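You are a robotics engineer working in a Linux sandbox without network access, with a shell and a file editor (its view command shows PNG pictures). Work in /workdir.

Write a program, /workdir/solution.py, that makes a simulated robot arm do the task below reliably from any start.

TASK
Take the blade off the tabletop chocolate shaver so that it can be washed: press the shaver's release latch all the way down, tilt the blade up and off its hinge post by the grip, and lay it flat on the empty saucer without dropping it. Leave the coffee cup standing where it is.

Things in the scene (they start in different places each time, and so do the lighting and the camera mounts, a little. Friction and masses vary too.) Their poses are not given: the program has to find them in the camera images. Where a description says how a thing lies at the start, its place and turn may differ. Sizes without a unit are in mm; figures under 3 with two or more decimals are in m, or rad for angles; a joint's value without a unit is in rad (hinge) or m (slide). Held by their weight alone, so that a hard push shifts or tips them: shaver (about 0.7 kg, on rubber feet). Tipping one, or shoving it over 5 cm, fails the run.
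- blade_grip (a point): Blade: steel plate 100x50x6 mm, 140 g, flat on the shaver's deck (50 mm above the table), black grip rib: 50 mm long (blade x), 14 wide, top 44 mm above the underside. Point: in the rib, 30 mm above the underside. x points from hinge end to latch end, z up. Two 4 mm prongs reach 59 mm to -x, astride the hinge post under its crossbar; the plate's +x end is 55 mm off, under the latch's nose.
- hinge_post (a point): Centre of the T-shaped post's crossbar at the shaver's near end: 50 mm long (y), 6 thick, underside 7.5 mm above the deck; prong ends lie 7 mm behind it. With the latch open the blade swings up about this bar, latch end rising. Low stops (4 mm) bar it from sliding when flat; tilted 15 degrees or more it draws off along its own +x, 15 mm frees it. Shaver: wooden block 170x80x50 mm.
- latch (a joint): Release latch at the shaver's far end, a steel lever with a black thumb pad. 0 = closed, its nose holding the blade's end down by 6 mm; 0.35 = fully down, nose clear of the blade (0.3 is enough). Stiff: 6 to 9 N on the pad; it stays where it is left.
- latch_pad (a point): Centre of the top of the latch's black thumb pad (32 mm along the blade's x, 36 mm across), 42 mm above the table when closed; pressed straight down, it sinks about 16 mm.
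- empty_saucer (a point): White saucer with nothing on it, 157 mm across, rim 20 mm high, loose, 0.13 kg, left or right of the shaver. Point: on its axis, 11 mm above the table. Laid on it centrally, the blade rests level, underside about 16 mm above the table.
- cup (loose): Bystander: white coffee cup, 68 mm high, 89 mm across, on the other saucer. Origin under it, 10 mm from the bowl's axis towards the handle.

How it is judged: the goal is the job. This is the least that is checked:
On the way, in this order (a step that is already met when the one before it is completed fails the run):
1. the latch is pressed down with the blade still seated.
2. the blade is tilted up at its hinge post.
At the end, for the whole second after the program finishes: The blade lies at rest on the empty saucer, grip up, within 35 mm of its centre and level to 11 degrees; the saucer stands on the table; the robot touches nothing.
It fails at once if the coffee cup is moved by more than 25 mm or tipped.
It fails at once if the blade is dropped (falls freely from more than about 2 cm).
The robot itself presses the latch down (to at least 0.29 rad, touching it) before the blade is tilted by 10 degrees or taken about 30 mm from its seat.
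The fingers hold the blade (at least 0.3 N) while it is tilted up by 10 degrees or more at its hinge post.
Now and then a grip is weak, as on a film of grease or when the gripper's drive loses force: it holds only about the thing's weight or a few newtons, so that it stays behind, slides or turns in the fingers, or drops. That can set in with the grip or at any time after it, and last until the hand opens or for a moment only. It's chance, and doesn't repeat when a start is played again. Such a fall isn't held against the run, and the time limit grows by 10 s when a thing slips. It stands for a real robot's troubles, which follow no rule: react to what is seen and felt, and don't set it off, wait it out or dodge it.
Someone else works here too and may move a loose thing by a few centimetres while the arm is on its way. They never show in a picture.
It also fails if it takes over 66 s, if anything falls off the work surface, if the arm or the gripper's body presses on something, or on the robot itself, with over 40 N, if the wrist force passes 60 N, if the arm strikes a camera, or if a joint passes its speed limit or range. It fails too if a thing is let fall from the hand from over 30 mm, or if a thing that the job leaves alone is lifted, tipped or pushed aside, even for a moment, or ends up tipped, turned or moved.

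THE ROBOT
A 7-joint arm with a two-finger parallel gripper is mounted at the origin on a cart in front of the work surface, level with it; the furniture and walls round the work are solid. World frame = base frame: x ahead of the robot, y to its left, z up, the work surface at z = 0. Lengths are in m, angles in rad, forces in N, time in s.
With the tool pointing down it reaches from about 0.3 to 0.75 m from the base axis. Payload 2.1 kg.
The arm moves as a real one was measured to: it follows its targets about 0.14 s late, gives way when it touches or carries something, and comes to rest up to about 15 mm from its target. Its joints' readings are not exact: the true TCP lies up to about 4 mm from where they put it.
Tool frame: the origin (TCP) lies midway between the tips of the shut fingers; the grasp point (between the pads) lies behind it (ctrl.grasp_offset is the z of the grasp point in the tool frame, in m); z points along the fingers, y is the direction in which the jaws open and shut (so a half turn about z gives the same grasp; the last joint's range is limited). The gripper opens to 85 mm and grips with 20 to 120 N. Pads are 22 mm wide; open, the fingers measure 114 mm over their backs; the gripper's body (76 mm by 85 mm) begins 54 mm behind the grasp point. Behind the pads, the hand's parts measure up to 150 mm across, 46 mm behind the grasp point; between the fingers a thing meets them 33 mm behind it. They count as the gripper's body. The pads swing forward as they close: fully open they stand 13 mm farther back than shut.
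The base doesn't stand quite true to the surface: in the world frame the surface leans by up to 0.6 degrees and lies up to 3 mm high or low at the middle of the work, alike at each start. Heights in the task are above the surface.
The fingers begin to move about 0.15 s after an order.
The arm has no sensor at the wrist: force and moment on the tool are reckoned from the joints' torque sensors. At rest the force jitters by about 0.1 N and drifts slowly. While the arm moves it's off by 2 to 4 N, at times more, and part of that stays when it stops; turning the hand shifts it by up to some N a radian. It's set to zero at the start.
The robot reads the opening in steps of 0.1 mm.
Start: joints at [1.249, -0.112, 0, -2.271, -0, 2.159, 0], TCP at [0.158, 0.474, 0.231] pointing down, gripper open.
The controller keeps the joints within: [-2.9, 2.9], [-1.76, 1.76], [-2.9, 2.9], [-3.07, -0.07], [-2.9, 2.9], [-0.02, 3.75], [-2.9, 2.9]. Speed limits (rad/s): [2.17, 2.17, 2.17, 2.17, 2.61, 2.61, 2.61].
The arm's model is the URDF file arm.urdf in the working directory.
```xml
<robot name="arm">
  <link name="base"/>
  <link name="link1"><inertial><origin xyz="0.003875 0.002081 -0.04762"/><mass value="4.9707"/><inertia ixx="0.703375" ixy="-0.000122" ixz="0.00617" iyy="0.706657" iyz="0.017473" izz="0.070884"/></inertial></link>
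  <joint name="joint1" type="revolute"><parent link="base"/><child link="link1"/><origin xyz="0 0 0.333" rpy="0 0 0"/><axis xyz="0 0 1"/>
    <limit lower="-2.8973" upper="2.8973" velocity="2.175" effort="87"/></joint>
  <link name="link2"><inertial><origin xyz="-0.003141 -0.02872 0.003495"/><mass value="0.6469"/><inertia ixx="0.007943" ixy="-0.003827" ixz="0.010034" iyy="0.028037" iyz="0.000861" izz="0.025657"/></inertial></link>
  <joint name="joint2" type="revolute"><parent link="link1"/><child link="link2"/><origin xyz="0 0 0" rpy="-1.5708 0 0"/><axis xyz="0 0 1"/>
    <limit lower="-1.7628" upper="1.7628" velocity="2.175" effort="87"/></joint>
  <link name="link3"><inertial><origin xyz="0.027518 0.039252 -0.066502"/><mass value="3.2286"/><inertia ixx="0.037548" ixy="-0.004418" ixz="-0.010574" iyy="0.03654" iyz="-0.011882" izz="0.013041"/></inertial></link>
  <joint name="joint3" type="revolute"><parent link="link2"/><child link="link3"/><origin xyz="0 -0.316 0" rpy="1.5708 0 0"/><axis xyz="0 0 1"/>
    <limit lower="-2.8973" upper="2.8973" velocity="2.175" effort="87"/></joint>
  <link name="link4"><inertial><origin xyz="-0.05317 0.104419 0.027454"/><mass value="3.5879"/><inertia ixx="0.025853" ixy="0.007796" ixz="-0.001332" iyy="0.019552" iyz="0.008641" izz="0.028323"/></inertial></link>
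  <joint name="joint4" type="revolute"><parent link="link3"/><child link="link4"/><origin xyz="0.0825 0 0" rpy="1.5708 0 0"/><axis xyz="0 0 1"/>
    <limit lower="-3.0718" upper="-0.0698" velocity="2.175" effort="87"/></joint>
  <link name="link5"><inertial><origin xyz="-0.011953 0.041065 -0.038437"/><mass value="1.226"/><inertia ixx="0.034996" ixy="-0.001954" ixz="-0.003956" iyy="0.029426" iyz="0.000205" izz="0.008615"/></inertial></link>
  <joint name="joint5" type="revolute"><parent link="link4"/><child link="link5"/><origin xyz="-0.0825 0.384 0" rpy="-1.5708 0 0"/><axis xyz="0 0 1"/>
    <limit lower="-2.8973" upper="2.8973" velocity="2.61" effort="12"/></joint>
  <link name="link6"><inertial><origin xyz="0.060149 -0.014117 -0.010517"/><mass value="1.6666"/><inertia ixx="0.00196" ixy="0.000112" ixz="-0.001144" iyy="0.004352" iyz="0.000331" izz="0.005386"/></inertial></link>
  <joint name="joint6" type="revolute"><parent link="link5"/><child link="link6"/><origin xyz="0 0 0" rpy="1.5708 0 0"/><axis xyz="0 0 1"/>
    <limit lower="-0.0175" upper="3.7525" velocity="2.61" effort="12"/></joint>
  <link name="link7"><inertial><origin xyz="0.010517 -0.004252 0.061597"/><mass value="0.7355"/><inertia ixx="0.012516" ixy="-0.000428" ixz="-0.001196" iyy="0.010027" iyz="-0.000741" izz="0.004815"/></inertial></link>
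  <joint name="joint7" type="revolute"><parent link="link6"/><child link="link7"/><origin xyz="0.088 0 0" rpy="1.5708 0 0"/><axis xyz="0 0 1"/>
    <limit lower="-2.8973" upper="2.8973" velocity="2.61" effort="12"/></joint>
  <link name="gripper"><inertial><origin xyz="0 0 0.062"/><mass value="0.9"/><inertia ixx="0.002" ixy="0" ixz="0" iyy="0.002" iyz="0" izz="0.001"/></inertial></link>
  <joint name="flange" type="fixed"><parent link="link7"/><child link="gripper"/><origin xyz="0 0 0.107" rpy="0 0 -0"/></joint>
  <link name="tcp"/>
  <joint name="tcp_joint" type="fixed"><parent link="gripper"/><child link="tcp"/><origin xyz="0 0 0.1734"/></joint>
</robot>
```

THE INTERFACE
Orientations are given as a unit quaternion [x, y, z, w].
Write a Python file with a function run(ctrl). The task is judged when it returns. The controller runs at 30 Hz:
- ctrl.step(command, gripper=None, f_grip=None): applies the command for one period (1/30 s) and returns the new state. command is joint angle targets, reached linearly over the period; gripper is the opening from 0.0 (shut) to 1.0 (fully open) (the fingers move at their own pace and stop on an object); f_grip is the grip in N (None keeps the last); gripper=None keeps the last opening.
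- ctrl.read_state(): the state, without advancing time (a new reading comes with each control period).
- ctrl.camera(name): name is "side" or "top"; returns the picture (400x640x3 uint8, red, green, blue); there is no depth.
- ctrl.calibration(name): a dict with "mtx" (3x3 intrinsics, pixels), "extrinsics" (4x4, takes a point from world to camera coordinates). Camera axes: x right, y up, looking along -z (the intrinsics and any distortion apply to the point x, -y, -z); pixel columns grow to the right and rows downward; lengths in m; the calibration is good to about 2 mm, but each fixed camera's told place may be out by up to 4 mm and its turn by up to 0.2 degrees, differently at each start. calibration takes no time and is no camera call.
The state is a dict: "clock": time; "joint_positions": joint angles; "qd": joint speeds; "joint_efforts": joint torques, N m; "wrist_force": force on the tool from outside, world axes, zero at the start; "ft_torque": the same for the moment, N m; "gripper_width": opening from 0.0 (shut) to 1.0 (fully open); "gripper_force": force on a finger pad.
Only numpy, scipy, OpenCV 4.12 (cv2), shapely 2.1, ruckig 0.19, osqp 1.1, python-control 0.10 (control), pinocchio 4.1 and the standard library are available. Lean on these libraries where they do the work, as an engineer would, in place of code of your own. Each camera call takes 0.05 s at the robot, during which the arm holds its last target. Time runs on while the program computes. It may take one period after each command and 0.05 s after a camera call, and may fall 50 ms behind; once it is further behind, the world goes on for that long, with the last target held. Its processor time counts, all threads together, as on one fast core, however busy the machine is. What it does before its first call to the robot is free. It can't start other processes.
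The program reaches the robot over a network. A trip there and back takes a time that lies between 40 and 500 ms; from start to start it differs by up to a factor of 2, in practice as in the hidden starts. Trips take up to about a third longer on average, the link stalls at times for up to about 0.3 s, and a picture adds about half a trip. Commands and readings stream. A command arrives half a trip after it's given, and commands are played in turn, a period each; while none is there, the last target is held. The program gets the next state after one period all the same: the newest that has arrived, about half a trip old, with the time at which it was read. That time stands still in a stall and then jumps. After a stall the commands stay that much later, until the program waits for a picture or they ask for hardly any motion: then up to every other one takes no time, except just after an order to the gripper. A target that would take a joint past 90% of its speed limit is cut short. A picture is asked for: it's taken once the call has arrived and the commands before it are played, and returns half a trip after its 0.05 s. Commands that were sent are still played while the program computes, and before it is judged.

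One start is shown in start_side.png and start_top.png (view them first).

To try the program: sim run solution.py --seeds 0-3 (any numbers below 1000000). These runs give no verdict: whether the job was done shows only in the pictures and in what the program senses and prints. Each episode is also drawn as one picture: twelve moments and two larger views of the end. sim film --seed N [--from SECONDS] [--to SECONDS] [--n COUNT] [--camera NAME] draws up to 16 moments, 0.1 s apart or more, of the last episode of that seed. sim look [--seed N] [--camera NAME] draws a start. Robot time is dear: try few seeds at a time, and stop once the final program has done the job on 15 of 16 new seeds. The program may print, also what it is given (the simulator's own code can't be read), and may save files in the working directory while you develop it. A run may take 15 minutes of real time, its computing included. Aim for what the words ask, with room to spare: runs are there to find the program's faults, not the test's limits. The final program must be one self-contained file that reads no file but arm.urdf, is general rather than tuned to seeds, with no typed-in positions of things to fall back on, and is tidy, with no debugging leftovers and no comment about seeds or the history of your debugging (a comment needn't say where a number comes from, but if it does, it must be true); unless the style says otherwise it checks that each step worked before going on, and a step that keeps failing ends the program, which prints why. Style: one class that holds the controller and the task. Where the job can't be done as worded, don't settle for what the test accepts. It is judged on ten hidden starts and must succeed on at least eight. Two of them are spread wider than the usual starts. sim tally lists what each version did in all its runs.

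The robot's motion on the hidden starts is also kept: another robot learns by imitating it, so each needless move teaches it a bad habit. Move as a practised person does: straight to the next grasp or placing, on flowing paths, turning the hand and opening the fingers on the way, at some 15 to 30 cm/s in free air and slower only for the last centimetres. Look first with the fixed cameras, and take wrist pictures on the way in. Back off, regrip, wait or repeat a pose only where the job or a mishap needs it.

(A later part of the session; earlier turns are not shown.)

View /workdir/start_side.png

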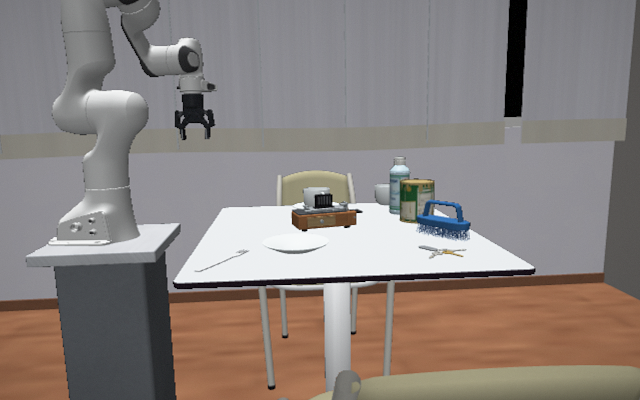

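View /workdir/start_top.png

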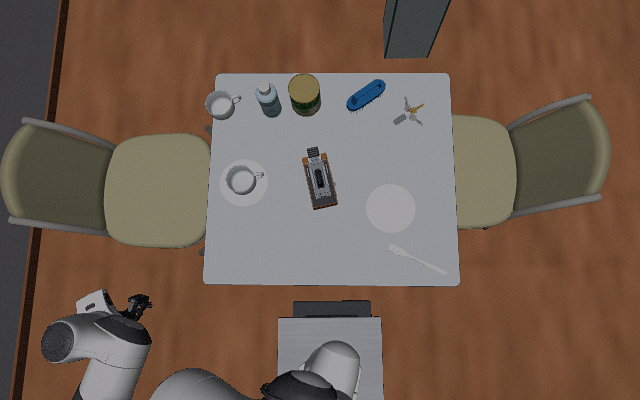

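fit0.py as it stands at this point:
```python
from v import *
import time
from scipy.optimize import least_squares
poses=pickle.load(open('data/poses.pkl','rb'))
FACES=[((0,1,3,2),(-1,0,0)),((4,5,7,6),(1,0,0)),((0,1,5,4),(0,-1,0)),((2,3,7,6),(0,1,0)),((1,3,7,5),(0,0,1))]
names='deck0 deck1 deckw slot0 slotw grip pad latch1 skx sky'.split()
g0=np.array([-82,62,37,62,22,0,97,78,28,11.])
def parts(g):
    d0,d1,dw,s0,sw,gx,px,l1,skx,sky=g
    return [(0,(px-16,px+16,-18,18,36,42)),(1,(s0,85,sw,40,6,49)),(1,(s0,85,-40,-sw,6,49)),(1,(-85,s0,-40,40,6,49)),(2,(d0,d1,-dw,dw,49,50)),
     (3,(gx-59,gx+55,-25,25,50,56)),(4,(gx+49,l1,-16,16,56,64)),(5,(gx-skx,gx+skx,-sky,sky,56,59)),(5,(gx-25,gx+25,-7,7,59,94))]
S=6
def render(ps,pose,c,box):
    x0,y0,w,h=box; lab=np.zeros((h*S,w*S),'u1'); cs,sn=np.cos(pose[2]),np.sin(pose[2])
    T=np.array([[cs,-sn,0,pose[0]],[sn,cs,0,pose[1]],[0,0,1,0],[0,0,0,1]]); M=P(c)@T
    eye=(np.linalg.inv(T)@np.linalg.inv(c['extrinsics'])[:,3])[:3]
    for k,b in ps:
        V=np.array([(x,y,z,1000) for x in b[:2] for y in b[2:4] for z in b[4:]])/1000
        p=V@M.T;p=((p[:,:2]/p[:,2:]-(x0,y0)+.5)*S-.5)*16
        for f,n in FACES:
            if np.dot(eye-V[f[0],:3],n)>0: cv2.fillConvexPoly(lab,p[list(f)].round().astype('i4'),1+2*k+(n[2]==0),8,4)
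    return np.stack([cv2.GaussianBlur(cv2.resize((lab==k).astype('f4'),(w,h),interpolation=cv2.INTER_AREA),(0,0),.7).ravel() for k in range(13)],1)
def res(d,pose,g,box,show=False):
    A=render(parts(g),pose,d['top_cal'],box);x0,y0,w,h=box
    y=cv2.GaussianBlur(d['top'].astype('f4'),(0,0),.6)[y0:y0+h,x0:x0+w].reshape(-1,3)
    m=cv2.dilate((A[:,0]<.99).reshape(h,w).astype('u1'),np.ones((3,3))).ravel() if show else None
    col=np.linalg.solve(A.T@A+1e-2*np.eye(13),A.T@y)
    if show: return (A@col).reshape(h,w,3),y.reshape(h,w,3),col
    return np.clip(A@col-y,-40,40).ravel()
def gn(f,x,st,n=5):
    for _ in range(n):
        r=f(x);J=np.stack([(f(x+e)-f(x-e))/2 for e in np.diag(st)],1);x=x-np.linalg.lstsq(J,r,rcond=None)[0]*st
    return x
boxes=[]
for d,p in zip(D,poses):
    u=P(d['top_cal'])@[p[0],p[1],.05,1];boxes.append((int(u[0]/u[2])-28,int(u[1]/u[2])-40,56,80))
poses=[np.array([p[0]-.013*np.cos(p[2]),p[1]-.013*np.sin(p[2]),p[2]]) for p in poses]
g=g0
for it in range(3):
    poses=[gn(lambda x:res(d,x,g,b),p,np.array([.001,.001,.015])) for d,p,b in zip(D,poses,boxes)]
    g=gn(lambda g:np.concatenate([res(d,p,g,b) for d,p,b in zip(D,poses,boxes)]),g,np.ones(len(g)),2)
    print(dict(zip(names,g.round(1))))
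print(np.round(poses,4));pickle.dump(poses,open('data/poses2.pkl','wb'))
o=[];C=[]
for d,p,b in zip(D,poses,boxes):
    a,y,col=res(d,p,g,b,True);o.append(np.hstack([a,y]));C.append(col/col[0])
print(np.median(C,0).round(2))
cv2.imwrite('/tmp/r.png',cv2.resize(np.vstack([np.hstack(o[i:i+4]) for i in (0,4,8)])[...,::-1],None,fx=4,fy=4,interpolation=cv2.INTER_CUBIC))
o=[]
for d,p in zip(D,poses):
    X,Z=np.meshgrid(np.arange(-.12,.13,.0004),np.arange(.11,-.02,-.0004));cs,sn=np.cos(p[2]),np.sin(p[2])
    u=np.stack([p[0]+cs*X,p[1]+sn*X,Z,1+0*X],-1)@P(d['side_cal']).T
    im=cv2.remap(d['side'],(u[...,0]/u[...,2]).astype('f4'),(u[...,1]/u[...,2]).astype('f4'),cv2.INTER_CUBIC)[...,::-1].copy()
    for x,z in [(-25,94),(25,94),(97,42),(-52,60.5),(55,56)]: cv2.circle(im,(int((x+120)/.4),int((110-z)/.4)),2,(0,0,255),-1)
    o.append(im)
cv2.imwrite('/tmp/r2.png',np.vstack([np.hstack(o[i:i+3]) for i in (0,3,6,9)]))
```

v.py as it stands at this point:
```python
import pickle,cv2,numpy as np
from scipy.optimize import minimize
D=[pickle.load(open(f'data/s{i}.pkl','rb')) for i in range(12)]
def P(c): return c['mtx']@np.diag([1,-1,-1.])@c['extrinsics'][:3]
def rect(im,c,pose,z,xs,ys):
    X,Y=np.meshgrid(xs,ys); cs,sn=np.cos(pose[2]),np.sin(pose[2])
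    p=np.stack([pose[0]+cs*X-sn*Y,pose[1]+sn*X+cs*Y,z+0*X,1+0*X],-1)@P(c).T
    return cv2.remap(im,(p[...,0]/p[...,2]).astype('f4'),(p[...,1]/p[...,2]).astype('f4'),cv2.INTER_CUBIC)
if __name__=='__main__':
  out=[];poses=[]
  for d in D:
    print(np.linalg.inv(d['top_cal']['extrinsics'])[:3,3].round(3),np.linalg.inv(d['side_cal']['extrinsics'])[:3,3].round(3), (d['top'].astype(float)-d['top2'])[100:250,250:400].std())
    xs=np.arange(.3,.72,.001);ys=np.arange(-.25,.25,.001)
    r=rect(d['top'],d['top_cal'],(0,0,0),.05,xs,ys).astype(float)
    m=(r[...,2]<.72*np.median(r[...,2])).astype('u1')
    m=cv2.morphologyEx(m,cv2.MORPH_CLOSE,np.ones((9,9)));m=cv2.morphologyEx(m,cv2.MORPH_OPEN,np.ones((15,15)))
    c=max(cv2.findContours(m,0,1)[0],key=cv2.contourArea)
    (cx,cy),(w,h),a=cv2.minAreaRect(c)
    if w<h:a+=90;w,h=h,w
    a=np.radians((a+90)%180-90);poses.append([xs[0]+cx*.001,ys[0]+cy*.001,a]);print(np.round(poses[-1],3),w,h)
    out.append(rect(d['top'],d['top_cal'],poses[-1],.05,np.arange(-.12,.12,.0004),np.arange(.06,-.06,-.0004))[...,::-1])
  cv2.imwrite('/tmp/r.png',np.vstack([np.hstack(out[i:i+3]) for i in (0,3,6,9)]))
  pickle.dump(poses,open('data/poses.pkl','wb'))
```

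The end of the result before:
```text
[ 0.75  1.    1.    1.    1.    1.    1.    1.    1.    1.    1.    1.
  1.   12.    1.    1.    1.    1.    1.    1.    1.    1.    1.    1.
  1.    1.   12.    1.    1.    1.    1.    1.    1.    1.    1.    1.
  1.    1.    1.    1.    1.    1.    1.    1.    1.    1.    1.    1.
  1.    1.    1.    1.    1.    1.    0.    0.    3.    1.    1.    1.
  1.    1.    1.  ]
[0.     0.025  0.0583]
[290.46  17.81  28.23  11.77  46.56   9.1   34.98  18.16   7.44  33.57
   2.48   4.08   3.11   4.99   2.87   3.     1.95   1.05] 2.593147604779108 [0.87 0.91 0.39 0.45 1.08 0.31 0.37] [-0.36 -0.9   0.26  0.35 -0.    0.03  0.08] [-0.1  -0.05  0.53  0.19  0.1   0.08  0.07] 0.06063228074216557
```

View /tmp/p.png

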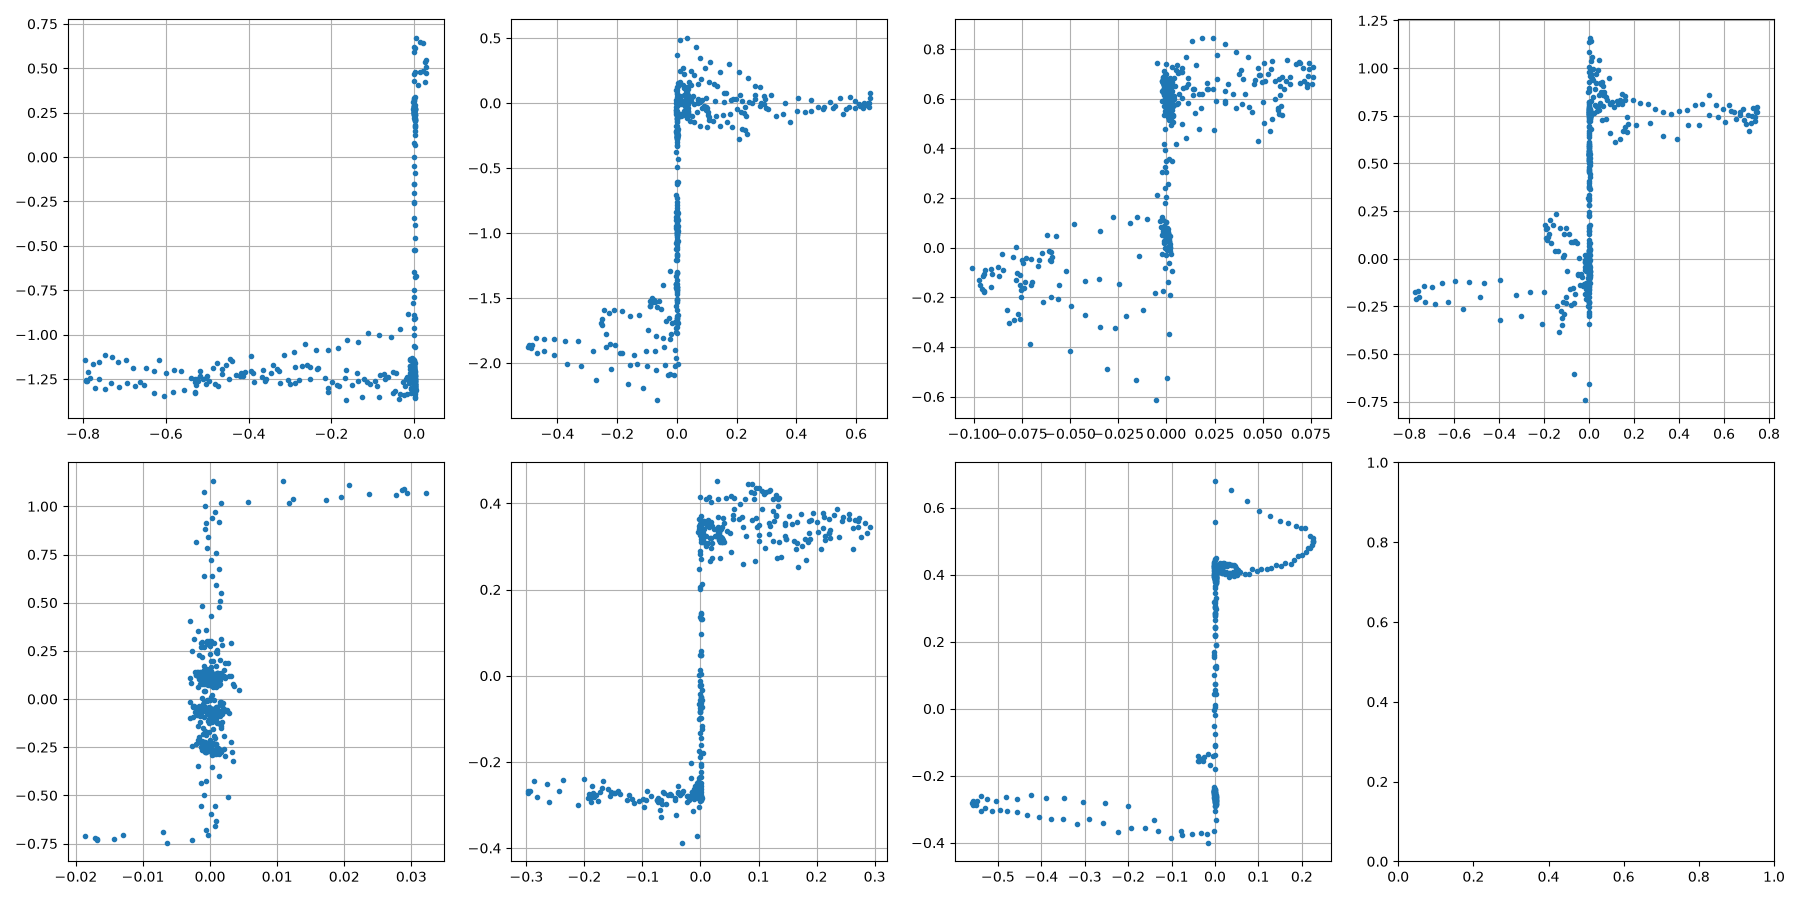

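```bash
cd /workdir; cat >> id.py <<'E'
Fw=np.array([s['wrist_force'] for s in S])
Jt=np.array([pin.computeFrameJacobian(m,dd,q,F,pin.LOCAL_WORLD_ALIGNED)[:3] for q in qm])
idx=np.r_[idx,246:272,284:296];ext=np.zeros_like(qm);ext[232:320]=np.einsum('nai,na->ni',Jt,Fw-Fw[215:228].mean(0))[232:320]
for fr in ('gripper','tcp'):
  Js=np.array([pin.computeFrameJacobian(m,dd,q,m.getFrameId(fr),pin.LOCAL_WORLD_ALIGNED) for q in qm])
  def r(y): return (((tq(y[:18]*x0,y[18])+ext-y[19:26]*np.sign(qd)-y[26:33]-y[33:40]*qdd)*w)[idx]).ravel()
  for wt in (2,1000):
    y=least_squares(lambda y:np.r_[r(y),(y[:18]-1)*wt,y[26:]*.3],y0,loss='soft_l1' if wt<5 else 'linear',f_scale=.3).x
    print(fr,wt,y[:18]*x0,y[18],y[19:26],y[26:33],y[33:],r(y).std(),r(y).reshape(-1,7)[-38:-12].mean(0))
E
python3 id.py | tail -12
```

```text
  1.    1.    1.  ]
[0.     0.025  0.0583]
[290.46  17.81  28.23  11.77  46.56   9.1   34.98  18.16   7.44  33.57
   2.48   4.08   3.11   4.99   2.87   3.     1.95   1.05] 2.593147604779108 [0.87 0.91 0.39 0.45 1.08 0.31 0.37] [-0.36 -0.9   0.26  0.35 -0.    0.03  0.08] [-0.1  -0.05  0.53  0.19  0.1   0.08  0.07] 0.06063228074216557
gripper 2 [284.64  16.48  28.83  12.33  47.18   9.11  34.98  18.99   7.65  32.85
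   2.27   4.2    3.2    4.96   2.88   3.     2.14   1.08] 2.591033462782558 [0.88 0.9  0.4  0.44 1.06 0.3  0.36] [-0.35 -0.89  0.27  0.34  0.    0.02  0.08] [-0.12 -0.06  0.48  0.19  0.1   0.1   0.07] 0.0661305221661603 [ 0.    0.01  0.    0.    0.   -0.09  0.  ]
gripper 1000 [399.95  15.    40.    30.    50.    25.    35.    25.    10.    37.
   2.     4.     6.     5.     5.     3.     2.     1.  ] 3.442932359164215 [1.23 1.58 0.41 1.16 0.87 0.35 0.39] [-0.38 -1.35  0.38  0.31  0.    0.01  0.02] [-0.11  0.37  0.59  0.32  0.01  0.06  0.04] 0.16713964780950868 [ 0.    0.98  0.    0.    0.   -0.12  0.  ]
tcp 2 [235.49  20.94  32.57  23.56  32.79   0.31  35.    45.38   9.4   25.21
   3.13   4.78   4.45   4.66   1.81   3.     4.83   1.03] 2.7132126489753405 [0.66 0.81 0.23 0.19 1.09 0.8  0.48] [-0.34 -0.86  0.27  0.32  0.   -0.05  0.02] [-0.18 -0.18  0.06  0.19 -0.    0.29  0.07] 0.08315334794302352 [ 0.   -0.07  0.    0.    0.    0.05  0.  ]
tcp 1000 [399.86  15.    40.    30.    50.    25.    35.    25.    10.    37.
   2.     4.     6.     5.     5.     3.     2.     1.  ] 3.676652250472584 [0.75 0.96 0.49 1.45 1.12 0.16 0.37] [-0.11 -1.17  0.87  0.24 -0.    0.1   0.01] [ 0.11  0.06  1.71  0.51 -0.07 -0.16  0.02] 0.29288187415438643 [ 0.    1.38  0.    0.    0.   -0.09  0.  ]
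```

```bash
cd /workdir; cat > solution.py <<'E'
"""Take the blade off the chocolate shaver and lay it on the empty saucer.

A pose is [x, y, z, yaw, pitch] in the world frame; a positive pitch raises the +x end.
A blade's pose is that of its underside, below the grip point. The shaver's pose is that
of the blade seated on it. The hand's pose is that of the TCP, pointing down at pitch 0.
"""
from collections import deque

import cv2
import numpy as np
import pinocchio as pin
from scipy.ndimage import convolve1d
from scipy.spatial.transform import Rotation

DT = 1 / 30

# The things, in m.
DECK_HEIGHT = 0.050
PRONG_REACH = 0.059
RIB_WIDTH = 0.014
RIB_TOP = 0.044
PAD_TOP = 0.042
SAUCER_RADIUS = 0.0785
SAUCER_RIM = 0.020
REST_HEIGHT = 0.016
BLADE_WEIGHT = 1.4

# Their looks: boxes (x0, x1, y0, y1, z0, z1) in mm, bottom up, with colours relative to the table's.
WOOD, DECK, STEEL = (0.72, 0.47, 0.26), (0.38, 0.38, 0.40), (0.77, 0.76, 0.78)
BLACK, PAD = (0.18, 0.17, 0.17), (0.31, 0.31, 0.31)
BLADE_BOXES = [((-59, 55, -25, 25, 0, 6), STEEL),
               ((-28, 28, -11, 11, 6, 9), BLACK),
               ((-25, 25, -7, 7, 9, 44), BLACK)]
BLOCK_BOXES = [((79, 111, -18, 18, -14, -8), PAD),
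               ((58, 83, 22, 40, -44, -1), WOOD),
               ((58, 83, -40, -22, -44, -1), WOOD),
               ((-87, 58, -40, 40, -44, -1), WOOD),
               ((-85, 57, -37, 37, -1, 0), DECK),
               ((49, 72, -16, 16, 6, 14), STEEL)]

# The job.
PRESS_POINT = 0.099         # fingertips' x on the thumb pad, from the grip point
TIP_HEIGHT = 0.015          # fingertips above the blade's underside in the grasp
TILT = np.radians(20)
DRAW = 0.026
CLEAR_HEIGHT = 0.118        # fingertips clear the rib, and a held blade clears the shaver
STROKE = 0.085
OPEN = 0.048 / STROKE
GRIP_FORCE = 60
FAST, BRISK, SLOW, CREEP = 0.28, 0.16, 0.05, 0.024
TURN_RATE = 0.9
ATTEMPTS = 4

# The arm's servo as fitted to a logged motion: springs and dampers at the flange and joints.
FLANGE_K = np.repeat([285.0, 16.5], 3)
FLANGE_D = np.repeat([33.0, 2.3], 3)
JOINT_K = np.diag([29, 12, 47, 9, 35, 19, 7.6])
JOINT_D = np.diag([4.2, 3.2, 5.0, 2.9, 3.0, 2.1, 1.1])
JOINT_FRICTION = np.array([0.88, 0.9, 0.4, 0.44, 1.0, 0.3, 0.36])
JOINT_BIAS = np.array([-0.35, -0.89, 0.27, 0.34, 0.0, 0.02, 0.08])

# The arm's outline: a chain of spheres (link, centre, radius).
ARM_SPHERES = [("link2", (0, 0, 0), 0.13), ("link3", (0, 0, -0.05), 0.09), ("link4", (0, 0, 0), 0.115),
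               ("link5", (0, 0, -0.24), 0.07), ("link5", (0, 0.07, 0), 0.065), ("link6", (0, 0, 0), 0.07),
               ("link7", (0, 0, -0.04), 0.055), ("link7", (0.02, 0.02, 0.08), 0.07), ("tcp", (0, 0, -0.06), 0.06)]


def turn(pose):
    """Rotation matrix of a pose."""
    return Rotation.from_euler("ZY", [pose[3], -pose[4]]).as_matrix()


def shifted(pose, x=0.0, y=0.0, z=0.0, pitch=0.0):
    """The pose moved along its own axes, then pitched."""
    return pose + np.r_[turn(pose) @ [x, y, z], 0, pitch]


def at_height(pose, z):
    """The level pose at height z over or under the given one."""
    return np.array([pose[0], pose[1], z, pose[3], 0.0])


def project(view, points):
    """Pixel coordinates of world points."""
    p = np.asarray(points) @ view["P"][:, :3].T + view["P"][:, 3]
    return p[..., :2] / p[..., 2:]


def rectify(view, image, corner, across, down, size):
    """Resample an image onto the world grid corner + column * across + row * down."""
    H = view["P"] @ np.vstack([np.column_stack([across, down, corner]), [0, 0, 1]])
    return cv2.warpPerspective(image, H, size, flags=cv2.INTER_LINEAR | cv2.WARP_INVERSE_MAP)


def plan_view(view, image, centre, reach, cell):
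    """A square map round a point, at its height; columns run along x and rows along y."""
    n = int(reach / cell)
    corner = np.asarray(centre[:3]) - [n * cell, n * cell, 0]
    return rectify(view, image, corner, [cell, 0, 0], [0, cell, 0], (2 * n + 1, 2 * n + 1)), corner


def render(view, boxes, pose, window):
    """Draw a box model on a table of colour 1, within the pixel window (x, y, width, height)."""
    fine, R = 5, turn(pose)
    eye = R.T @ (view["eye"] - pose[:3]) * 1000
    canvas = np.full((window[3] * fine, window[2] * fine, 3), 200, np.uint8)
    faces = ([0, 1, 3, 2], [4, 5, 7, 6], [0, 1, 5, 4], [2, 3, 7, 6], [0, 2, 6, 4], [1, 3, 7, 5])
    for box, colour in boxes:
        corners = np.array([(x, y, z) for x in box[:2] for y in box[2:4] for z in box[4:]]) / 1000
        pixels = project(view, corners @ R.T + pose[:3]) - window[:2]
        pixels = np.round(((pixels + 0.5) * fine - 0.5) * 16).astype(np.int32)
        for i, face in enumerate(faces):
            if (eye[i // 2] > box[i]) == bool(i % 2):
                shade = 200 if i == 5 else 100
                cv2.fillConvexPoly(canvas, pixels[face], [shade * c for c in colour], cv2.LINE_8, 4)
    small = cv2.resize(canvas, None, fx=1 / fine, fy=1 / fine, interpolation=cv2.INTER_AREA)
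    return cv2.GaussianBlur(small.astype(np.float32) / 200, (0, 0), 0.7)


def fit_model(view, boxes, pose, outline):
    """Refine x, y and yaw until the model looks like the picture inside the outline.

    The outline is a rectangle (x0, x1, y0, y1) in the model's frame, in mm.
    Returns the pose and the correlation between the model and the picture.
    """
    x0, x1, y0, y1 = np.array(outline) / 1000
    polygon = project(view, [shifted(pose, x, y)[:3] for x, y in ((x0, y0), (x1, y0), (x1, y1), (x0, y1))])
    polygon = np.round(polygon).astype(np.int32)
    mask = cv2.fillConvexPoly(np.zeros(view["free"].shape, np.uint8), polygon, 1)
    window = x, y, w, h = cv2.boundingRect(mask)
    used = (mask * view["free"])[y:y + h, x:x + w] > 0
    if used.sum() < max(0.6 * mask.sum(), 50):
        return pose, 0.0
    seen = cv2.GaussianBlur(view["image"][y:y + h, x:x + w], (0, 0), 0.6)[used]

    def standard(pixels):
        return ((pixels - pixels.mean(0)) / (pixels.std(0) + 1e-6)).ravel()

    def error(p):
        return standard(render(view, boxes, p, window)[used]) - standard(seen)

    steps = np.eye(5)[[0, 1, 3]] * [[0.0015], [0.0015], [0.03]]
    for _ in range(6):
        slopes = np.column_stack([(error(pose + s) - error(pose - s)) / 2 for s in steps])
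        change = np.linalg.lstsq(slopes, -error(pose), rcond=None)[0].clip(-3, 3)
        pose = pose + change @ steps
        if np.abs(change).max() < 0.15:
            break
    return pose, 1 - np.mean(error(pose) ** 2) / 2


def find_ribs(view, centre, reach, count):
    """Poses of the likeliest grip ribs (dark bars on a light plate) of a blade at the centre's height."""
    cell, lift = 0.003, 0.5 * RIB_TOP
    centre = np.array([centre[0], centre[1], centre[2] + lift])
    grey, corner = plan_view(view, np.log(view["image"].mean(2) + 5), centre, reach, cell)
    free, _ = plan_view(view, view["free"], centre, reach, cell)
    y, x = np.mgrid[-14:15, -14:15] * cell
    yaws = np.radians(np.arange(-90, 90, 10))
    scores = []
    for yaw in yaws:
        u, v = x * np.cos(yaw) + y * np.sin(yaw), y * np.cos(yaw) - x * np.sin(yaw)
        flank = (abs(u) < 0.025) & (abs(abs(v) - 0.019) < 0.004)
        end = (abs(v) < 0.010) & (abs(abs(u) - 0.038) < 0.004)
        bar = (abs(u) < 0.024) & (abs(v) < 0.007)
        zones = [bar & (u > 0), bar & (u <= 0), flank & (v > 0), flank & (v < 0), end & (u > 0), end & (u < 0)]
        means = [cv2.filter2D(grey, -1, (zone / zone.sum()).astype(np.float32)) for zone in zones]
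        scores.append(np.min(means[2:], axis=0) - np.maximum(*means[:2]))
    best, score = np.argmax(scores, axis=0), np.max(scores, axis=0) * free
    poses = []
    for _ in range(count):
        _, peak, _, (col, row) = cv2.minMaxLoc(score)
        if peak < 0.1:
            break
        poses.append(np.r_[corner + [col * cell, row * cell, -lift], yaws[best[row, col]], 0])
        cv2.circle(score, (col, row), 10, 0, -1)
    return poses


def find_saucers(view, centre, reach, count):
    """The likeliest saucer rims as (strength, position, how much edge lies inside), strongest first."""
    cell = 0.003
    centre = [centre[0], centre[1], SAUCER_RIM]
    image, corner = plan_view(view, view["image"], centre, reach + SAUCER_RADIUS, cell)
    free, _ = plan_view(view, view["free"], centre, reach + SAUCER_RADIUS, cell)
    image = cv2.GaussianBlur(image, (0, 0), 1.0)
    gx, gy = (cv2.Sobel(image, -1, *order, scale=1 / 8) for order in ((1, 0), (0, 1)))
    # Edge directions as doubled angles, so that a rim counts whether lighter or darker than the table.
    energy = (gx * gx + gy * gy).sum(2)
    weight = free / (energy + 0.6)
    cos2, sin2 = (gx * gx - gy * gy).sum(2) * weight, (2 * gx * gy).sum(2) * weight
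    y, x = np.mgrid[-30:31, -30:31] * cell
    radius, angle = np.hypot(x, y), np.arctan2(y, x)
    ring = np.exp(-0.5 * ((radius - SAUCER_RADIUS) / 0.002) ** 2)
    ring /= ring.sum()
    score = sum(cv2.filter2D(field, -1, (ring * wave(2 * angle)).astype(np.float32), borderType=cv2.BORDER_CONSTANT)
                for field, wave in ((cos2, np.cos), (sin2, np.sin)))
    rows, cols = np.indices(score.shape)
    score[np.hypot(rows - rows.mean(), cols - cols.mean()) * cell > reach] = 0
    found = []
    for _ in range(count):
        _, peak, _, (col, row) = cv2.minMaxLoc(score)
        distance = np.hypot(rows - row, cols - col) * cell
        busy = np.sqrt(energy[distance < 0.8 * SAUCER_RADIUS]).mean()
        found.append((peak, corner[:2] + np.array([col, row]) * cell, busy))
        score[distance < SAUCER_RADIUS] = 0
    return found


def rib_from_side(view, blade):
    """How far the rib appears from where it is expected: (along the blade's x, up)."""
    cell, R = 0.0005, turn(blade)
    sight = R.T @ (view["eye"] - blade[:3])
    half = int((0.025 + 0.5 * RIB_WIDTH * abs(sight[0] / sight[1])) / cell)
    grey = cv2.GaussianBlur(view["image"].mean(2), (0, 0), 0.6)
    patch = rectify(view, np.sqrt(grey), shifted(blade, x=-0.06, z=RIB_TOP + 0.02)[:3],
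                    R[:, 0] * cell, -R[:, 2] * cell, (241, 121))
    slope = np.gradient(cv2.GaussianBlur(patch[60:90].mean(0), (0, 0), 2).ravel())
    middle = np.arange(120 - 40, 120 + 41)
    col = middle[np.argmax(slope[middle + half] - slope[middle - half])]
    slope = np.gradient(cv2.GaussianBlur(patch[:70, col - 40:col + 41].mean(1), (0, 0), 2).ravel())
    return np.array([col - 120, 40 - np.argmin(slope)]) * cell


class BladeRemoval:
    """The robot's controller and the task."""

    def __init__(self, ctrl):
        self.model = pin.buildModelFromUrdf("arm.urdf")
        self.data = self.model.createData()
        self.tcp = self.model.getFrameId("tcp")
        self.flange = self.model.getFrameId("gripper")
        self.ctrl = ctrl
        self.state = ctrl.read_state()
        self.q = np.array(self.state["joint_positions"])    # joint reference
        self.pose = self.hand()                             # hand reference
        self.trail = deque([self.q], maxlen=12)
        self.forces = deque([self.state["wrist_force"]], maxlen=12)
        self.friction = np.zeros(7)
        self.trim = np.zeros(3)
        self.load = 0.0
        self.opening = 1.0
        self.table = 0.0                                    # height at which the arm feels the table
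        self.shaver = self.saucer = self.rib_seen = None

    # ---- Arm ----

    def frame(self, q):
        pin.framesForwardKinematics(self.model, self.data, q)
        return self.data.oMf[self.tcp].copy()

    def jacobian(self, q, frame):
        return pin.computeFrameJacobian(self.model, self.data, q, frame, pin.LOCAL_WORLD_ALIGNED)

    def hand(self):
        """The hand's measured pose."""
        frame = self.frame(np.asarray(self.state["joint_positions"]))
        x = frame.rotation[:, 0]
        return np.r_[frame.translation, np.arctan2(x[1], x[0]), np.arcsin(x[2])]

    def solve(self, q, pose):
        """Joint angles near q for a hand pose, with the elbow kept upright."""
        goal = turn(pose) * [1, -1, -1]
        for _ in range(2):
            frame, J = self.frame(q), self.jacobian(q, self.tcp)
            error = np.r_[pose[:3] - frame.translation, pin.log3(goal @ frame.rotation.T)]
            upright = -0.05 * q[2] * np.eye(7)[2]
            q = q + upright + J.T @ np.linalg.solve(J @ J.T + 1e-4 * np.eye(6), error - J @ upright)
        return q

    def command(self, q, speed, acceleration, correct):
        """Send one period's target, led by what the soft servo needs to be at q."""
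        measured = np.asarray(self.state["joint_positions"])
        if correct:
            # Comparing with the nearest recent reference makes this blind to the link's delay.
            nearest = min(self.trail, key=lambda past: np.abs(past - measured).sum())
            miss = self.frame(nearest).translation - self.frame(measured).translation
            self.trim = np.clip(self.trim + 1.5 * DT * miss.clip(-0.004, 0.004), -0.01, 0.01)
        self.friction += 0.4 * (JOINT_FRICTION * np.tanh(speed / 0.015) - self.friction)
        J, Jt = self.jacobian(q, self.flange), self.jacobian(q, self.tcp)
        stiffness = J.T * FLANGE_K @ J + JOINT_K
        torque = ((J.T * FLANGE_D @ J + JOINT_D) @ speed + pin.crba(self.model, self.data, q) @ acceleration
                  + self.friction + JOINT_BIAS + Jt[2] * self.load)
        target = q + np.linalg.solve(stiffness, torque) + np.linalg.pinv(Jt)[:, :3] @ self.trim
        target = target.clip(self.model.lowerPositionLimit + 0.05, self.model.upperPositionLimit - 0.05)
        self.q = q
        self.trail.append(q)
        self.state = self.ctrl.step(target, gripper=self.opening, f_grip=GRIP_FORCE)
        self.forces.append(self.state["wrist_force"])

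    def hold(self, seconds):
        for _ in range(round(seconds / DT)):
            self.command(self.q, np.zeros(7), np.zeros(7), False)

    def glide(self, *legs, blend=0.5, free_above=0.0):
        """Move through (pose, speed) legs with rounded corners, yielding after each period.

        Position errors are corrected only above the height free_above, where nothing is touched.
        """
        poses, times = [self.pose], [0.0]
        for pose, speed in legs:
            step = pose - poses[-1]
            times.append(times[-1] + max(np.linalg.norm(step[:3]) / speed, np.abs(step[3:]).max() / TURN_RATE, 1e-3))
            poses.append(pose)
        clock = np.arange(-blend / 2, times[-1] + blend / 2 + DT, DT)
        path = np.column_stack([np.interp(clock, times, column) for column in np.transpose(poses)])
        window = np.hanning(2 * round(blend / DT / 2) + 3)
        path = convolve1d(path, window / window.sum(), axis=0, mode="nearest")
        before, q = self.q, self.solve(self.q, path[0])
        for pose, following in zip(path, np.vstack([path[1:], path[-1]])):
            after = self.solve(q, following)
            self.pose = pose
            self.command(q, (after - before) / (2 * DT), (after - 2 * q + before) / DT ** 2, pose[2] > free_above)
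            before, q = q, after
            yield

    def move(self, *legs, **options):
        for _ in self.glide(*legs, **options):
            pass

    def width(self):
        return self.state["gripper_width"] * STROKE

    def holding(self):
        return abs(self.width() - RIB_WIDTH) < 0.005

    def lift_force(self, periods=2, ago=0):
        """Mean upward force on the hand over some periods."""
        recent = list(self.forces)[::-1]
        return np.mean([force[2] for force in recent[ago:ago + periods]])

    # ---- Looking ----

    def look(self, name):
        """A picture with its projection and a mask of the pixels that the arm leaves free."""
        image = self.ctrl.camera(name).astype(np.float32)
        calibration = self.ctrl.calibration(name)
        mtx, extrinsics = np.asarray(calibration["mtx"]), np.asarray(calibration["extrinsics"])
        view = {"image": image, "P": mtx * [1, -1, -1] @ extrinsics[:3], "eye": np.linalg.inv(extrinsics)[:3, 3],
                "free": np.ones(image.shape[:2], np.float32)}
        self.state = self.ctrl.read_state()
        self.frame(self.q)
        angles = np.linspace(0, 2 * np.pi, 16, endpoint=False)
        circle = np.outer(np.cos(angles), extrinsics[0, :3]) + np.outer(np.sin(angles), extrinsics[1, :3])
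        discs = [project(view, self.data.oMf[self.model.getFrameId(link)].act(np.array(centre, float)) + radius * circle)
                 for link, centre, radius in ARM_SPHERES]
        for pair in zip(discs, discs[1:]):
            cv2.fillConvexPoly(view["free"], cv2.convexHull(np.vstack(pair).astype(np.int32)), 0)
        return view

    def locate_shaver(self, top):
        """Find the shaver, blade seated, anywhere in the arm's reach."""
        fits = []
        for rib in find_ribs(top, [0.55, 0, DECK_HEIGHT], 0.33, 3):
            for flip in (0, -np.sign(rib[3] + 1e-6) * np.pi):
                fits.append(fit_model(top, BLOCK_BOXES + BLADE_BOXES, rib + [0, 0, 0, flip, 0], (-105, 122, -52, 52)))
                if fits[-1][1] > 0.9:
                    break
            else:
                continue
            break
        shaver, match = max(fits, key=lambda fit: fit[1], default=(None, 0))
        if match < 0.75:
            raise RuntimeError("the shaver with its blade is not to be seen")
        # The two cameras err alike and independently along the blade, so take the middle.
        side = self.look("side")
        self.shaver = shifted(shaver, x=np.clip(rib_from_side(side, shaver)[0] / 2, -0.007, 0.007))
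        self.rib_seen = rib_from_side(side, self.shaver)

    def locate_saucer(self, top):
        """Of the two saucers, find the one with nothing on it."""
        saucers = [s for s in find_saucers(top, self.shaver, 0.45, 2) if s[0] > 0.2]
        empty = [s for s in saucers if s[2] < 2.5]
        if not empty:
            raise RuntimeError("no empty saucer is to be seen")
        self.saucer = min(empty, key=lambda s: s[2])[1]

    def track_saucer(self, top):
        """Follow the saucer if someone has moved it."""
        strength, position, _ = find_saucers(top, self.saucer, 0.09, 1)[0]
        if strength > 0.2:
            self.saucer = position

    def locate_blade(self, top, near):
        """Find the blade lying grip up on the shaver, the saucer or the table."""
        fits = []
        for rib in find_ribs(top, [near[0], near[1], REST_HEIGHT], 0.2, 3):
            offset = turn(self.shaver).T @ (rib - self.shaver)[:3]
            if -0.09 < offset[0] < 0.09 and abs(offset[1]) < 0.04:
                height = DECK_HEIGHT
            else:
                height = REST_HEIGHT if np.linalg.norm(rib[:2] - self.saucer) < SAUCER_RADIUS else 0.0
            sight = top["eye"] - rib[:3]
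            rib[:3] += sight * (height - rib[2]) / sight[2]
            rib[3] = self.shaver[3] + (rib[3] - self.shaver[3] + np.pi / 2) % np.pi - np.pi / 2
            fits.append(fit_model(top, BLADE_BOXES, rib, (-42, 45, -21, 21)))
        blade, match = max(fits, key=lambda fit: fit[1], default=(None, 0))
        print("blade", blade, match)
        if match < 0.75:
            raise RuntimeError("the blade is not to be seen lying grip up")
        return blade

    def withdraw(self):
        """Rise and draw back towards the base, out of the top camera's way, and take a picture."""
        start = self.pose
        radius = np.hypot(*start[:2])
        back = at_height(start, 0.16)
        back[:2] *= max(radius - 0.21, 0.32) / radius
        self.move((at_height(start, max(start[2] + 0.01, min(start[2] + 0.06, CLEAR_HEIGHT))), BRISK), (back, FAST))
        return self.look("top")

    # ---- The task ----

    def press_latch(self):
        """Push the thumb pad down to its stop with shut fingers. Returns whether it got there."""
        self.opening = 0.0
        pad = at_height(shifted(self.shaver, x=PRESS_POINT), PAD_TOP)
        # Far out, the hand leans back to spare the arm's reach.
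        lean = np.array([0, 0, 0, 0, np.clip((np.hypot(*pad[:2]) - 0.70) / 0.28, 0, 0.22)])
        above = at_height(pad, CLEAR_HEIGHT + 0.015) + lean
        way = self.pose - above
        above += way * min(0.04 / np.linalg.norm(way[:3]), 1) * [1, 1, 0, 0, 0]
        self.move((above, FAST), (at_height(pad, PAD_TOP + 0.035) + lean, BRISK))
        if np.abs(rib_from_side(self.look("side"), self.shaver) - self.rib_seen).max() > 0.0018:
            print("the shaver has been moved")
            return False

        touch, sliding, bottomed = None, [], False
        for _ in self.glide((at_height(pad, PAD_TOP + 0.010) + lean, 2 * SLOW),
                            (at_height(pad, PAD_TOP - 0.050) + lean, CREEP), blend=0.3, free_above=PAD_TOP + 0.012):
            z, force = self.hand()[2], self.lift_force()
            if touch is None:
                rest = self.lift_force(5, ago=5)
                if z < PAD_TOP + 0.011 and force - rest > 2.5:
                    touch = z
                elif z < PAD_TOP - 0.014:
                    break
                continue
            if 0.003 < touch - z < 0.009:
                sliding.append(force)
            bottomed = touch - z > 0.010 and force > np.median(sliding or [rest + 9]) + 3
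            if bottomed or force - rest > 16 or touch - z > 0.023:
                break
        print("press", touch, touch and touch - z, rest, np.median(sliding), force, bottomed)
        if bottomed:
            self.table = touch - PAD_TOP - 0.011 * np.sin(lean[4])
        else:
            print("the latch did not go down to its stop")
        return bottomed

    def grasp(self, blade):
        """Come down astride the rib and grip it. Returns whether the rib is between the fingers."""
        grip = at_height(blade, blade[2] + self.table + TIP_HEIGHT)
        above = at_height(grip, CLEAR_HEIGHT)
        legs = [(above, BRISK + 0.04), (grip + [0, 0, 0.015, 0, 0], BRISK), (grip, SLOW)]
        if self.pose[2] < CLEAR_HEIGHT - 0.02:
            legs.insert(0, (at_height(self.pose, CLEAR_HEIGHT - 0.015), BRISK + 0.04))
        for _ in self.glide(*legs, free_above=grip[2] + 0.001):
            if self.pose[2] > DECK_HEIGHT:
                self.opening = OPEN
        self.opening = 0.0
        self.hold(0.1)
        self.track_saucer(self.look("top"))
        for _ in range(40):
            before = self.width()
            self.hold(DT)
            if self.width() < 0.003 or (self.state["gripper_force"] > 0.5 and abs(before - self.width()) < 0.0002
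                                        and self.width() < 0.03):
                break
        print("grasp", self.width(), self.state["gripper_force"], (self.hand() - grip).round(4))
        return self.holding()

    def unhinge(self):
        """Swing the blade up about its prong ends, draw it off the post and lift it clear."""
        hand = self.hand()
        self.pose = np.r_[hand[:2], self.pose[2:]]
        prongs = shifted(self.pose, x=-PRONG_REACH, z=-TIP_HEIGHT)
        swing = [shifted(prongs + [0, 0, 0, 0, a], x=PRONG_REACH, z=TIP_HEIGHT) for a in (TILT / 2, TILT)]
        drawn = shifted(swing[-1], x=DRAW)
        clear = at_height(shifted(drawn, x=0.005), CLEAR_HEIGHT)
        for _ in self.glide((swing[0], 0.03), (swing[1], 0.03), (drawn, SLOW), (clear, 2 * SLOW), blend=0.35, free_above=1):
            self.load = BLADE_WEIGHT * min(1, max(self.load / BLADE_WEIGHT, self.pose[4] / TILT))
            if not self.holding():
                return False
        return True

    def lay_down(self):
        """Carry the blade to the saucer, lower it until it rests and let go."""
        self.look("side")
        self.track_saucer(self.look("top"))
        rest = np.r_[self.saucer, self.table + REST_HEIGHT + TIP_HEIGHT, self.pose[3], 0]
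        above = at_height(rest, CLEAR_HEIGHT - 0.01)
        way = self.pose - above
        above += way * min(0.03 / np.linalg.norm(way[:3]), 1) * [1, 1, 0, 0, 0]
        for _ in self.glide((above, FAST), (rest + [0, 0, 0.04, 0, 0], BRISK)):
            if not self.holding():
                return
        self.look("side")
        self.look("top")
        for _ in self.glide((rest + [0, 0, 0.010, 0, 0], 2 * SLOW), (rest - [0, 0, 0.012, 0, 0], CREEP),
                            blend=0.3, free_above=rest[2] + 0.012):
            if not self.holding() or (self.hand()[2] < rest[2] + 0.02 and self.lift_force() - self.lift_force(5, ago=5) > 2.5):
                break
        print("lay", (self.hand() - rest).round(4), self.pose[2] - rest[2])

    def release(self):
        self.opening, self.load = OPEN, 0.0
        for _ in range(30):
            self.hold(DT)
            if self.width() > RIB_WIDTH + 0.012:
                break

    def open_latch(self):
        for attempt in range(ATTEMPTS):
            top = self.withdraw() if attempt else self.look("top")
            self.locate_shaver(top)
            self.locate_saucer(top)
            print("shaver", self.shaver.round(4), "saucer", self.saucer.round(4))
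            if self.press_latch():
                return
        raise RuntimeError("the latch could not be pressed down")

    def move_blade(self):
        blade = self.shaver
        for _ in range(ATTEMPTS):
            if self.grasp(blade):
                if blade[2] == DECK_HEIGHT:
                    lifted = self.unhinge()
                else:
                    self.load = BLADE_WEIGHT
                    self.move((at_height(self.pose, CLEAR_HEIGHT), BRISK))
                    lifted = self.holding()
                if lifted:
                    self.lay_down()
            self.release()
            left_at = self.pose
            top = self.withdraw()
            self.look("side")
            self.track_saucer(top)
            blade = self.locate_blade(top, left_at)
            off_centre = np.linalg.norm(blade[:2] - self.saucer)
            print("saucer", self.saucer.round(4))
            if off_centre < 0.022:
                print(f"done: the blade lies {1000 * off_centre:.0f} mm from the saucer's centre")
                return
            print("the blade is not on the saucer's middle; taking it again")
        raise RuntimeError("the blade could not be brought to the saucer")

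    def run(self):
        try:
            self.open_latch()
            self.move_blade()
        except RuntimeError as reason:
            print(f"stopped: {reason}")


def run(ctrl):
    BladeRemoval(ctrl).run()
E
cat > wrap.py <<'E'

import pickle as _pk, sys as _sys
class _Spy:
    def __init__(s,c): s.c=c; s.L=[]; s.pics=[]; s.task=None
    def __getattr__(s,n): return getattr(s.c,n)
    def step(s,q,**k):
        st=s.c.step(q,**k); f=_sys._getframe(); names=[]
        while f and len(names)<5: names.append(f.f_code.co_name); f=f.f_back
        s.L.append((np.array(q),s.task.pose.copy(),st,s.task.q.copy(),s.task.trim.copy(),names)); return st
    def camera(s,n):
        im=s.c.camera(n); s.pics.append((len(s.L),n,im,s.c.calibration(n),s.task.q.copy(),s.c.read_state())); return im
def run(ctrl):
    s=_Spy(ctrl); s.task=BladeRemoval(s)
    try: s.task.run()
    finally:
        f=f"data/t_{int(abs(s.pics[0][3]['extrinsics'][0,3])*1e8)}.pkl"; print("LOG",f)
        _pk.dump((s.L,s.pics,dict(shaver=s.task.shaver,saucer=s.task.saucer,table=s.task.table)),open(f,"wb"))
E
cat > go.sh <<'E'
cat solution.py wrap.py > dev.py; sim run dev.py --seeds $1 > run.log; cat run.log >> all.log
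python3 - <<'P'
import re,os
for l in open('run.log'):
    m=re.match(r'seed (\d+):',l)
    if m: s=m[1]
    m=re.search(r'LOG (\S+)',l)
    if m: os.rename(m[1],f'data/r{s}.pkl')
    elif 'printed:' not in l and 'drawn' not in l: print(l.rstrip().replace("(forces smoothed over 0.04 s; joint_speed as a share of its limit)",""))
P
E
cat > off.py <<'E'
import pickle,time,numpy as np,solution as S
class C:
    def __init__(s,d): s.d=d
    def read_state(s): return dict(joint_positions=np.array([1.249,-.112,0,-2.271,0,2.159,0]),wrist_force=np.zeros(3))
    def camera(s,n): return s.d[n]
    def calibration(s,n): return s.d[n+'_cal']
if __name__=='__main__':
  P2=pickle.load(open('data/poses2.pkl','rb'))
  for i in range(12):
    t=S.BladeRemoval(C(pickle.load(open(f'data/s{i}.pkl','rb'))));t0=time.process_time();top=t.look('top');t.locate_shaver(top);t1=time.process_time();t.locate_saucer(top);t2=time.process_time()
    p,m=S.fit_model(top,S.BLOCK_BOXES+S.BLADE_BOXES,t.shaver,(-105,122,-52,52))
    print(i,((p[[0,1,3]]-P2[i])*1000).round(1),round(m,3),t.rib_seen*1000,[(round(a,2),b.round(3).tolist(),round(float(c),2)) for a,b,c in S.find_saucers(top,t.shaver,.45,3)],round(t1-t0,2),round(t2-t1,2))
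    t.locate_blade(top,t.shaver)
E
python3 off.py
```

```text
0 [ 3.6 -0.1  2.7] 0.966 [-2.5  0. ] [(0.77, [0.55, -0.193], 9.36), (0.74, [0.484, 0.248], 1.68), (0.42, [0.904, 0.092], 10.64)] 0.4 0.06
blade [ 0.61622011  0.04433523  0.05       -0.07376532  0.        ] 0.9712338
1 [ 3.1  2.  -3.6] 0.97 [ 3.5 -0.5] [(0.96, [0.419, -0.229], 1.28), (0.9, [0.635, 0.29], 11.86), (0.58, [0.881, 0.044], 9.87)] 0.39 0.06
blade [0.4773575  0.15244407 0.05       0.51646634 0.        ] 0.9771106
2 [ 3.1 -0.7  1.9] 0.972 [-3.   4.5] [(0.95, [0.616, 0.306], 1.52), (0.85, [0.496, -0.201], 10.53), (0.44, [0.913, 0.099], 10.3)] 0.38 0.06
blade [ 0.58420698 -0.00968466  0.05       -0.27958368  0.        ] 0.98168075
3 [3.5 0.2 1.1] 0.966 [ 0.5 -0.5] [(0.72, [0.587, 0.304], 1.74), (0.67, [0.56, -0.299], 12.47), (0.48, [0.887, 0.004], 10.69)] 0.39 0.06
blade [ 0.59418468  0.06141339  0.05       -0.07277629  0.        ] 0.9603751
4 [ 3.6 -1.2  0.8] 0.968 [ 1.5 -0.5] [(0.97, [0.574, -0.229], 0.37), (0.97, [0.493, 0.296], 11.57), (0.5, [0.868, 0.023], 8.55)] 0.4 0.06
blade [ 0.54717855 -0.04203271  0.05       -0.35778341  0.        ] 0.97425306
5 [ 4.  -1.1  0.7] 0.965 [-2.5  3. ] [(0.97, [0.581, 0.249], 0.4), (0.92, [0.503, -0.201], 11.57), (0.47, [0.896, 0.027], 9.44)] 0.39 0.06
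blade [ 0.56360346 -0.035952    0.05       -0.41807572  0.        ] 0.95557004
6 [ 3.3 -0.1 -1.1] 0.963 [1.5 5. ] [(0.96, [0.572, 0.26], 0.41), (0.91, [0.53, -0.283], 10.12), (0.56, [0.881, 0.107], 6.77)] 0.39 0.06
blade [ 0.54783671  0.03595155  0.05       -0.17739788  0.        ] 0.966556
7 [ 3.9 -0.1  0.9] 0.963 [-1.   1.5] [(0.97, [0.577, -0.303], 0.42), (0.96, [0.457, 0.255], 10.67), (0.51, [0.847, 0.024], 8.96)] 0.4 0.06
blade [ 0.59721475  0.03904733  0.05       -0.16520595  0.        ] 0.9640246
8 [3.3 0.7 0.7] 0.967 [0.5 3. ] [(0.97, [0.484, 0.287], 0.92), (0.88, [0.475, -0.253], 12.18), (0.47, [0.883, 0.035], 9.59)] 0.4 0.06
blade [0.52400129 0.06449369 0.05       0.18913255 0.        ] 0.97140646
9 [ 3.1  0.3 -0. ] 0.959 [-5.  4.] [(0.97, [0.414, 0.251], 0.39), (0.86, [0.447, -0.208], 11.28), (0.44, [0.906, 0.035], 9.57)] 0.39 0.06
blade [0.60050305 0.1158388  0.05       0.00424969 0.        ] 0.96659917
10 [ 4.  -0.5  1.4] 0.964 [-1.5  4. ] [(0.93, [0.412, -0.241], 1.79), (0.77, [0.487, 0.278], 9.05), (0.53, [0.901, 0.092], 9.12)] 0.39 0.06
blade [ 0.61306766 -0.03109904  0.05       -0.09651171  0.        ] 0.939917
11 [ 2.4 -0.7 -3.9] 0.963 [2.  6.5] [(0.8, [0.528, -0.268], 1.59), (0.78, [0.492, 0.281], 14.81), (0.56, [0.888, 0.056], 10.15)] 0.4 0.06
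blade [ 0.60491747  0.10836695  0.05       -0.46251702  0.        ] 0.96657103
```

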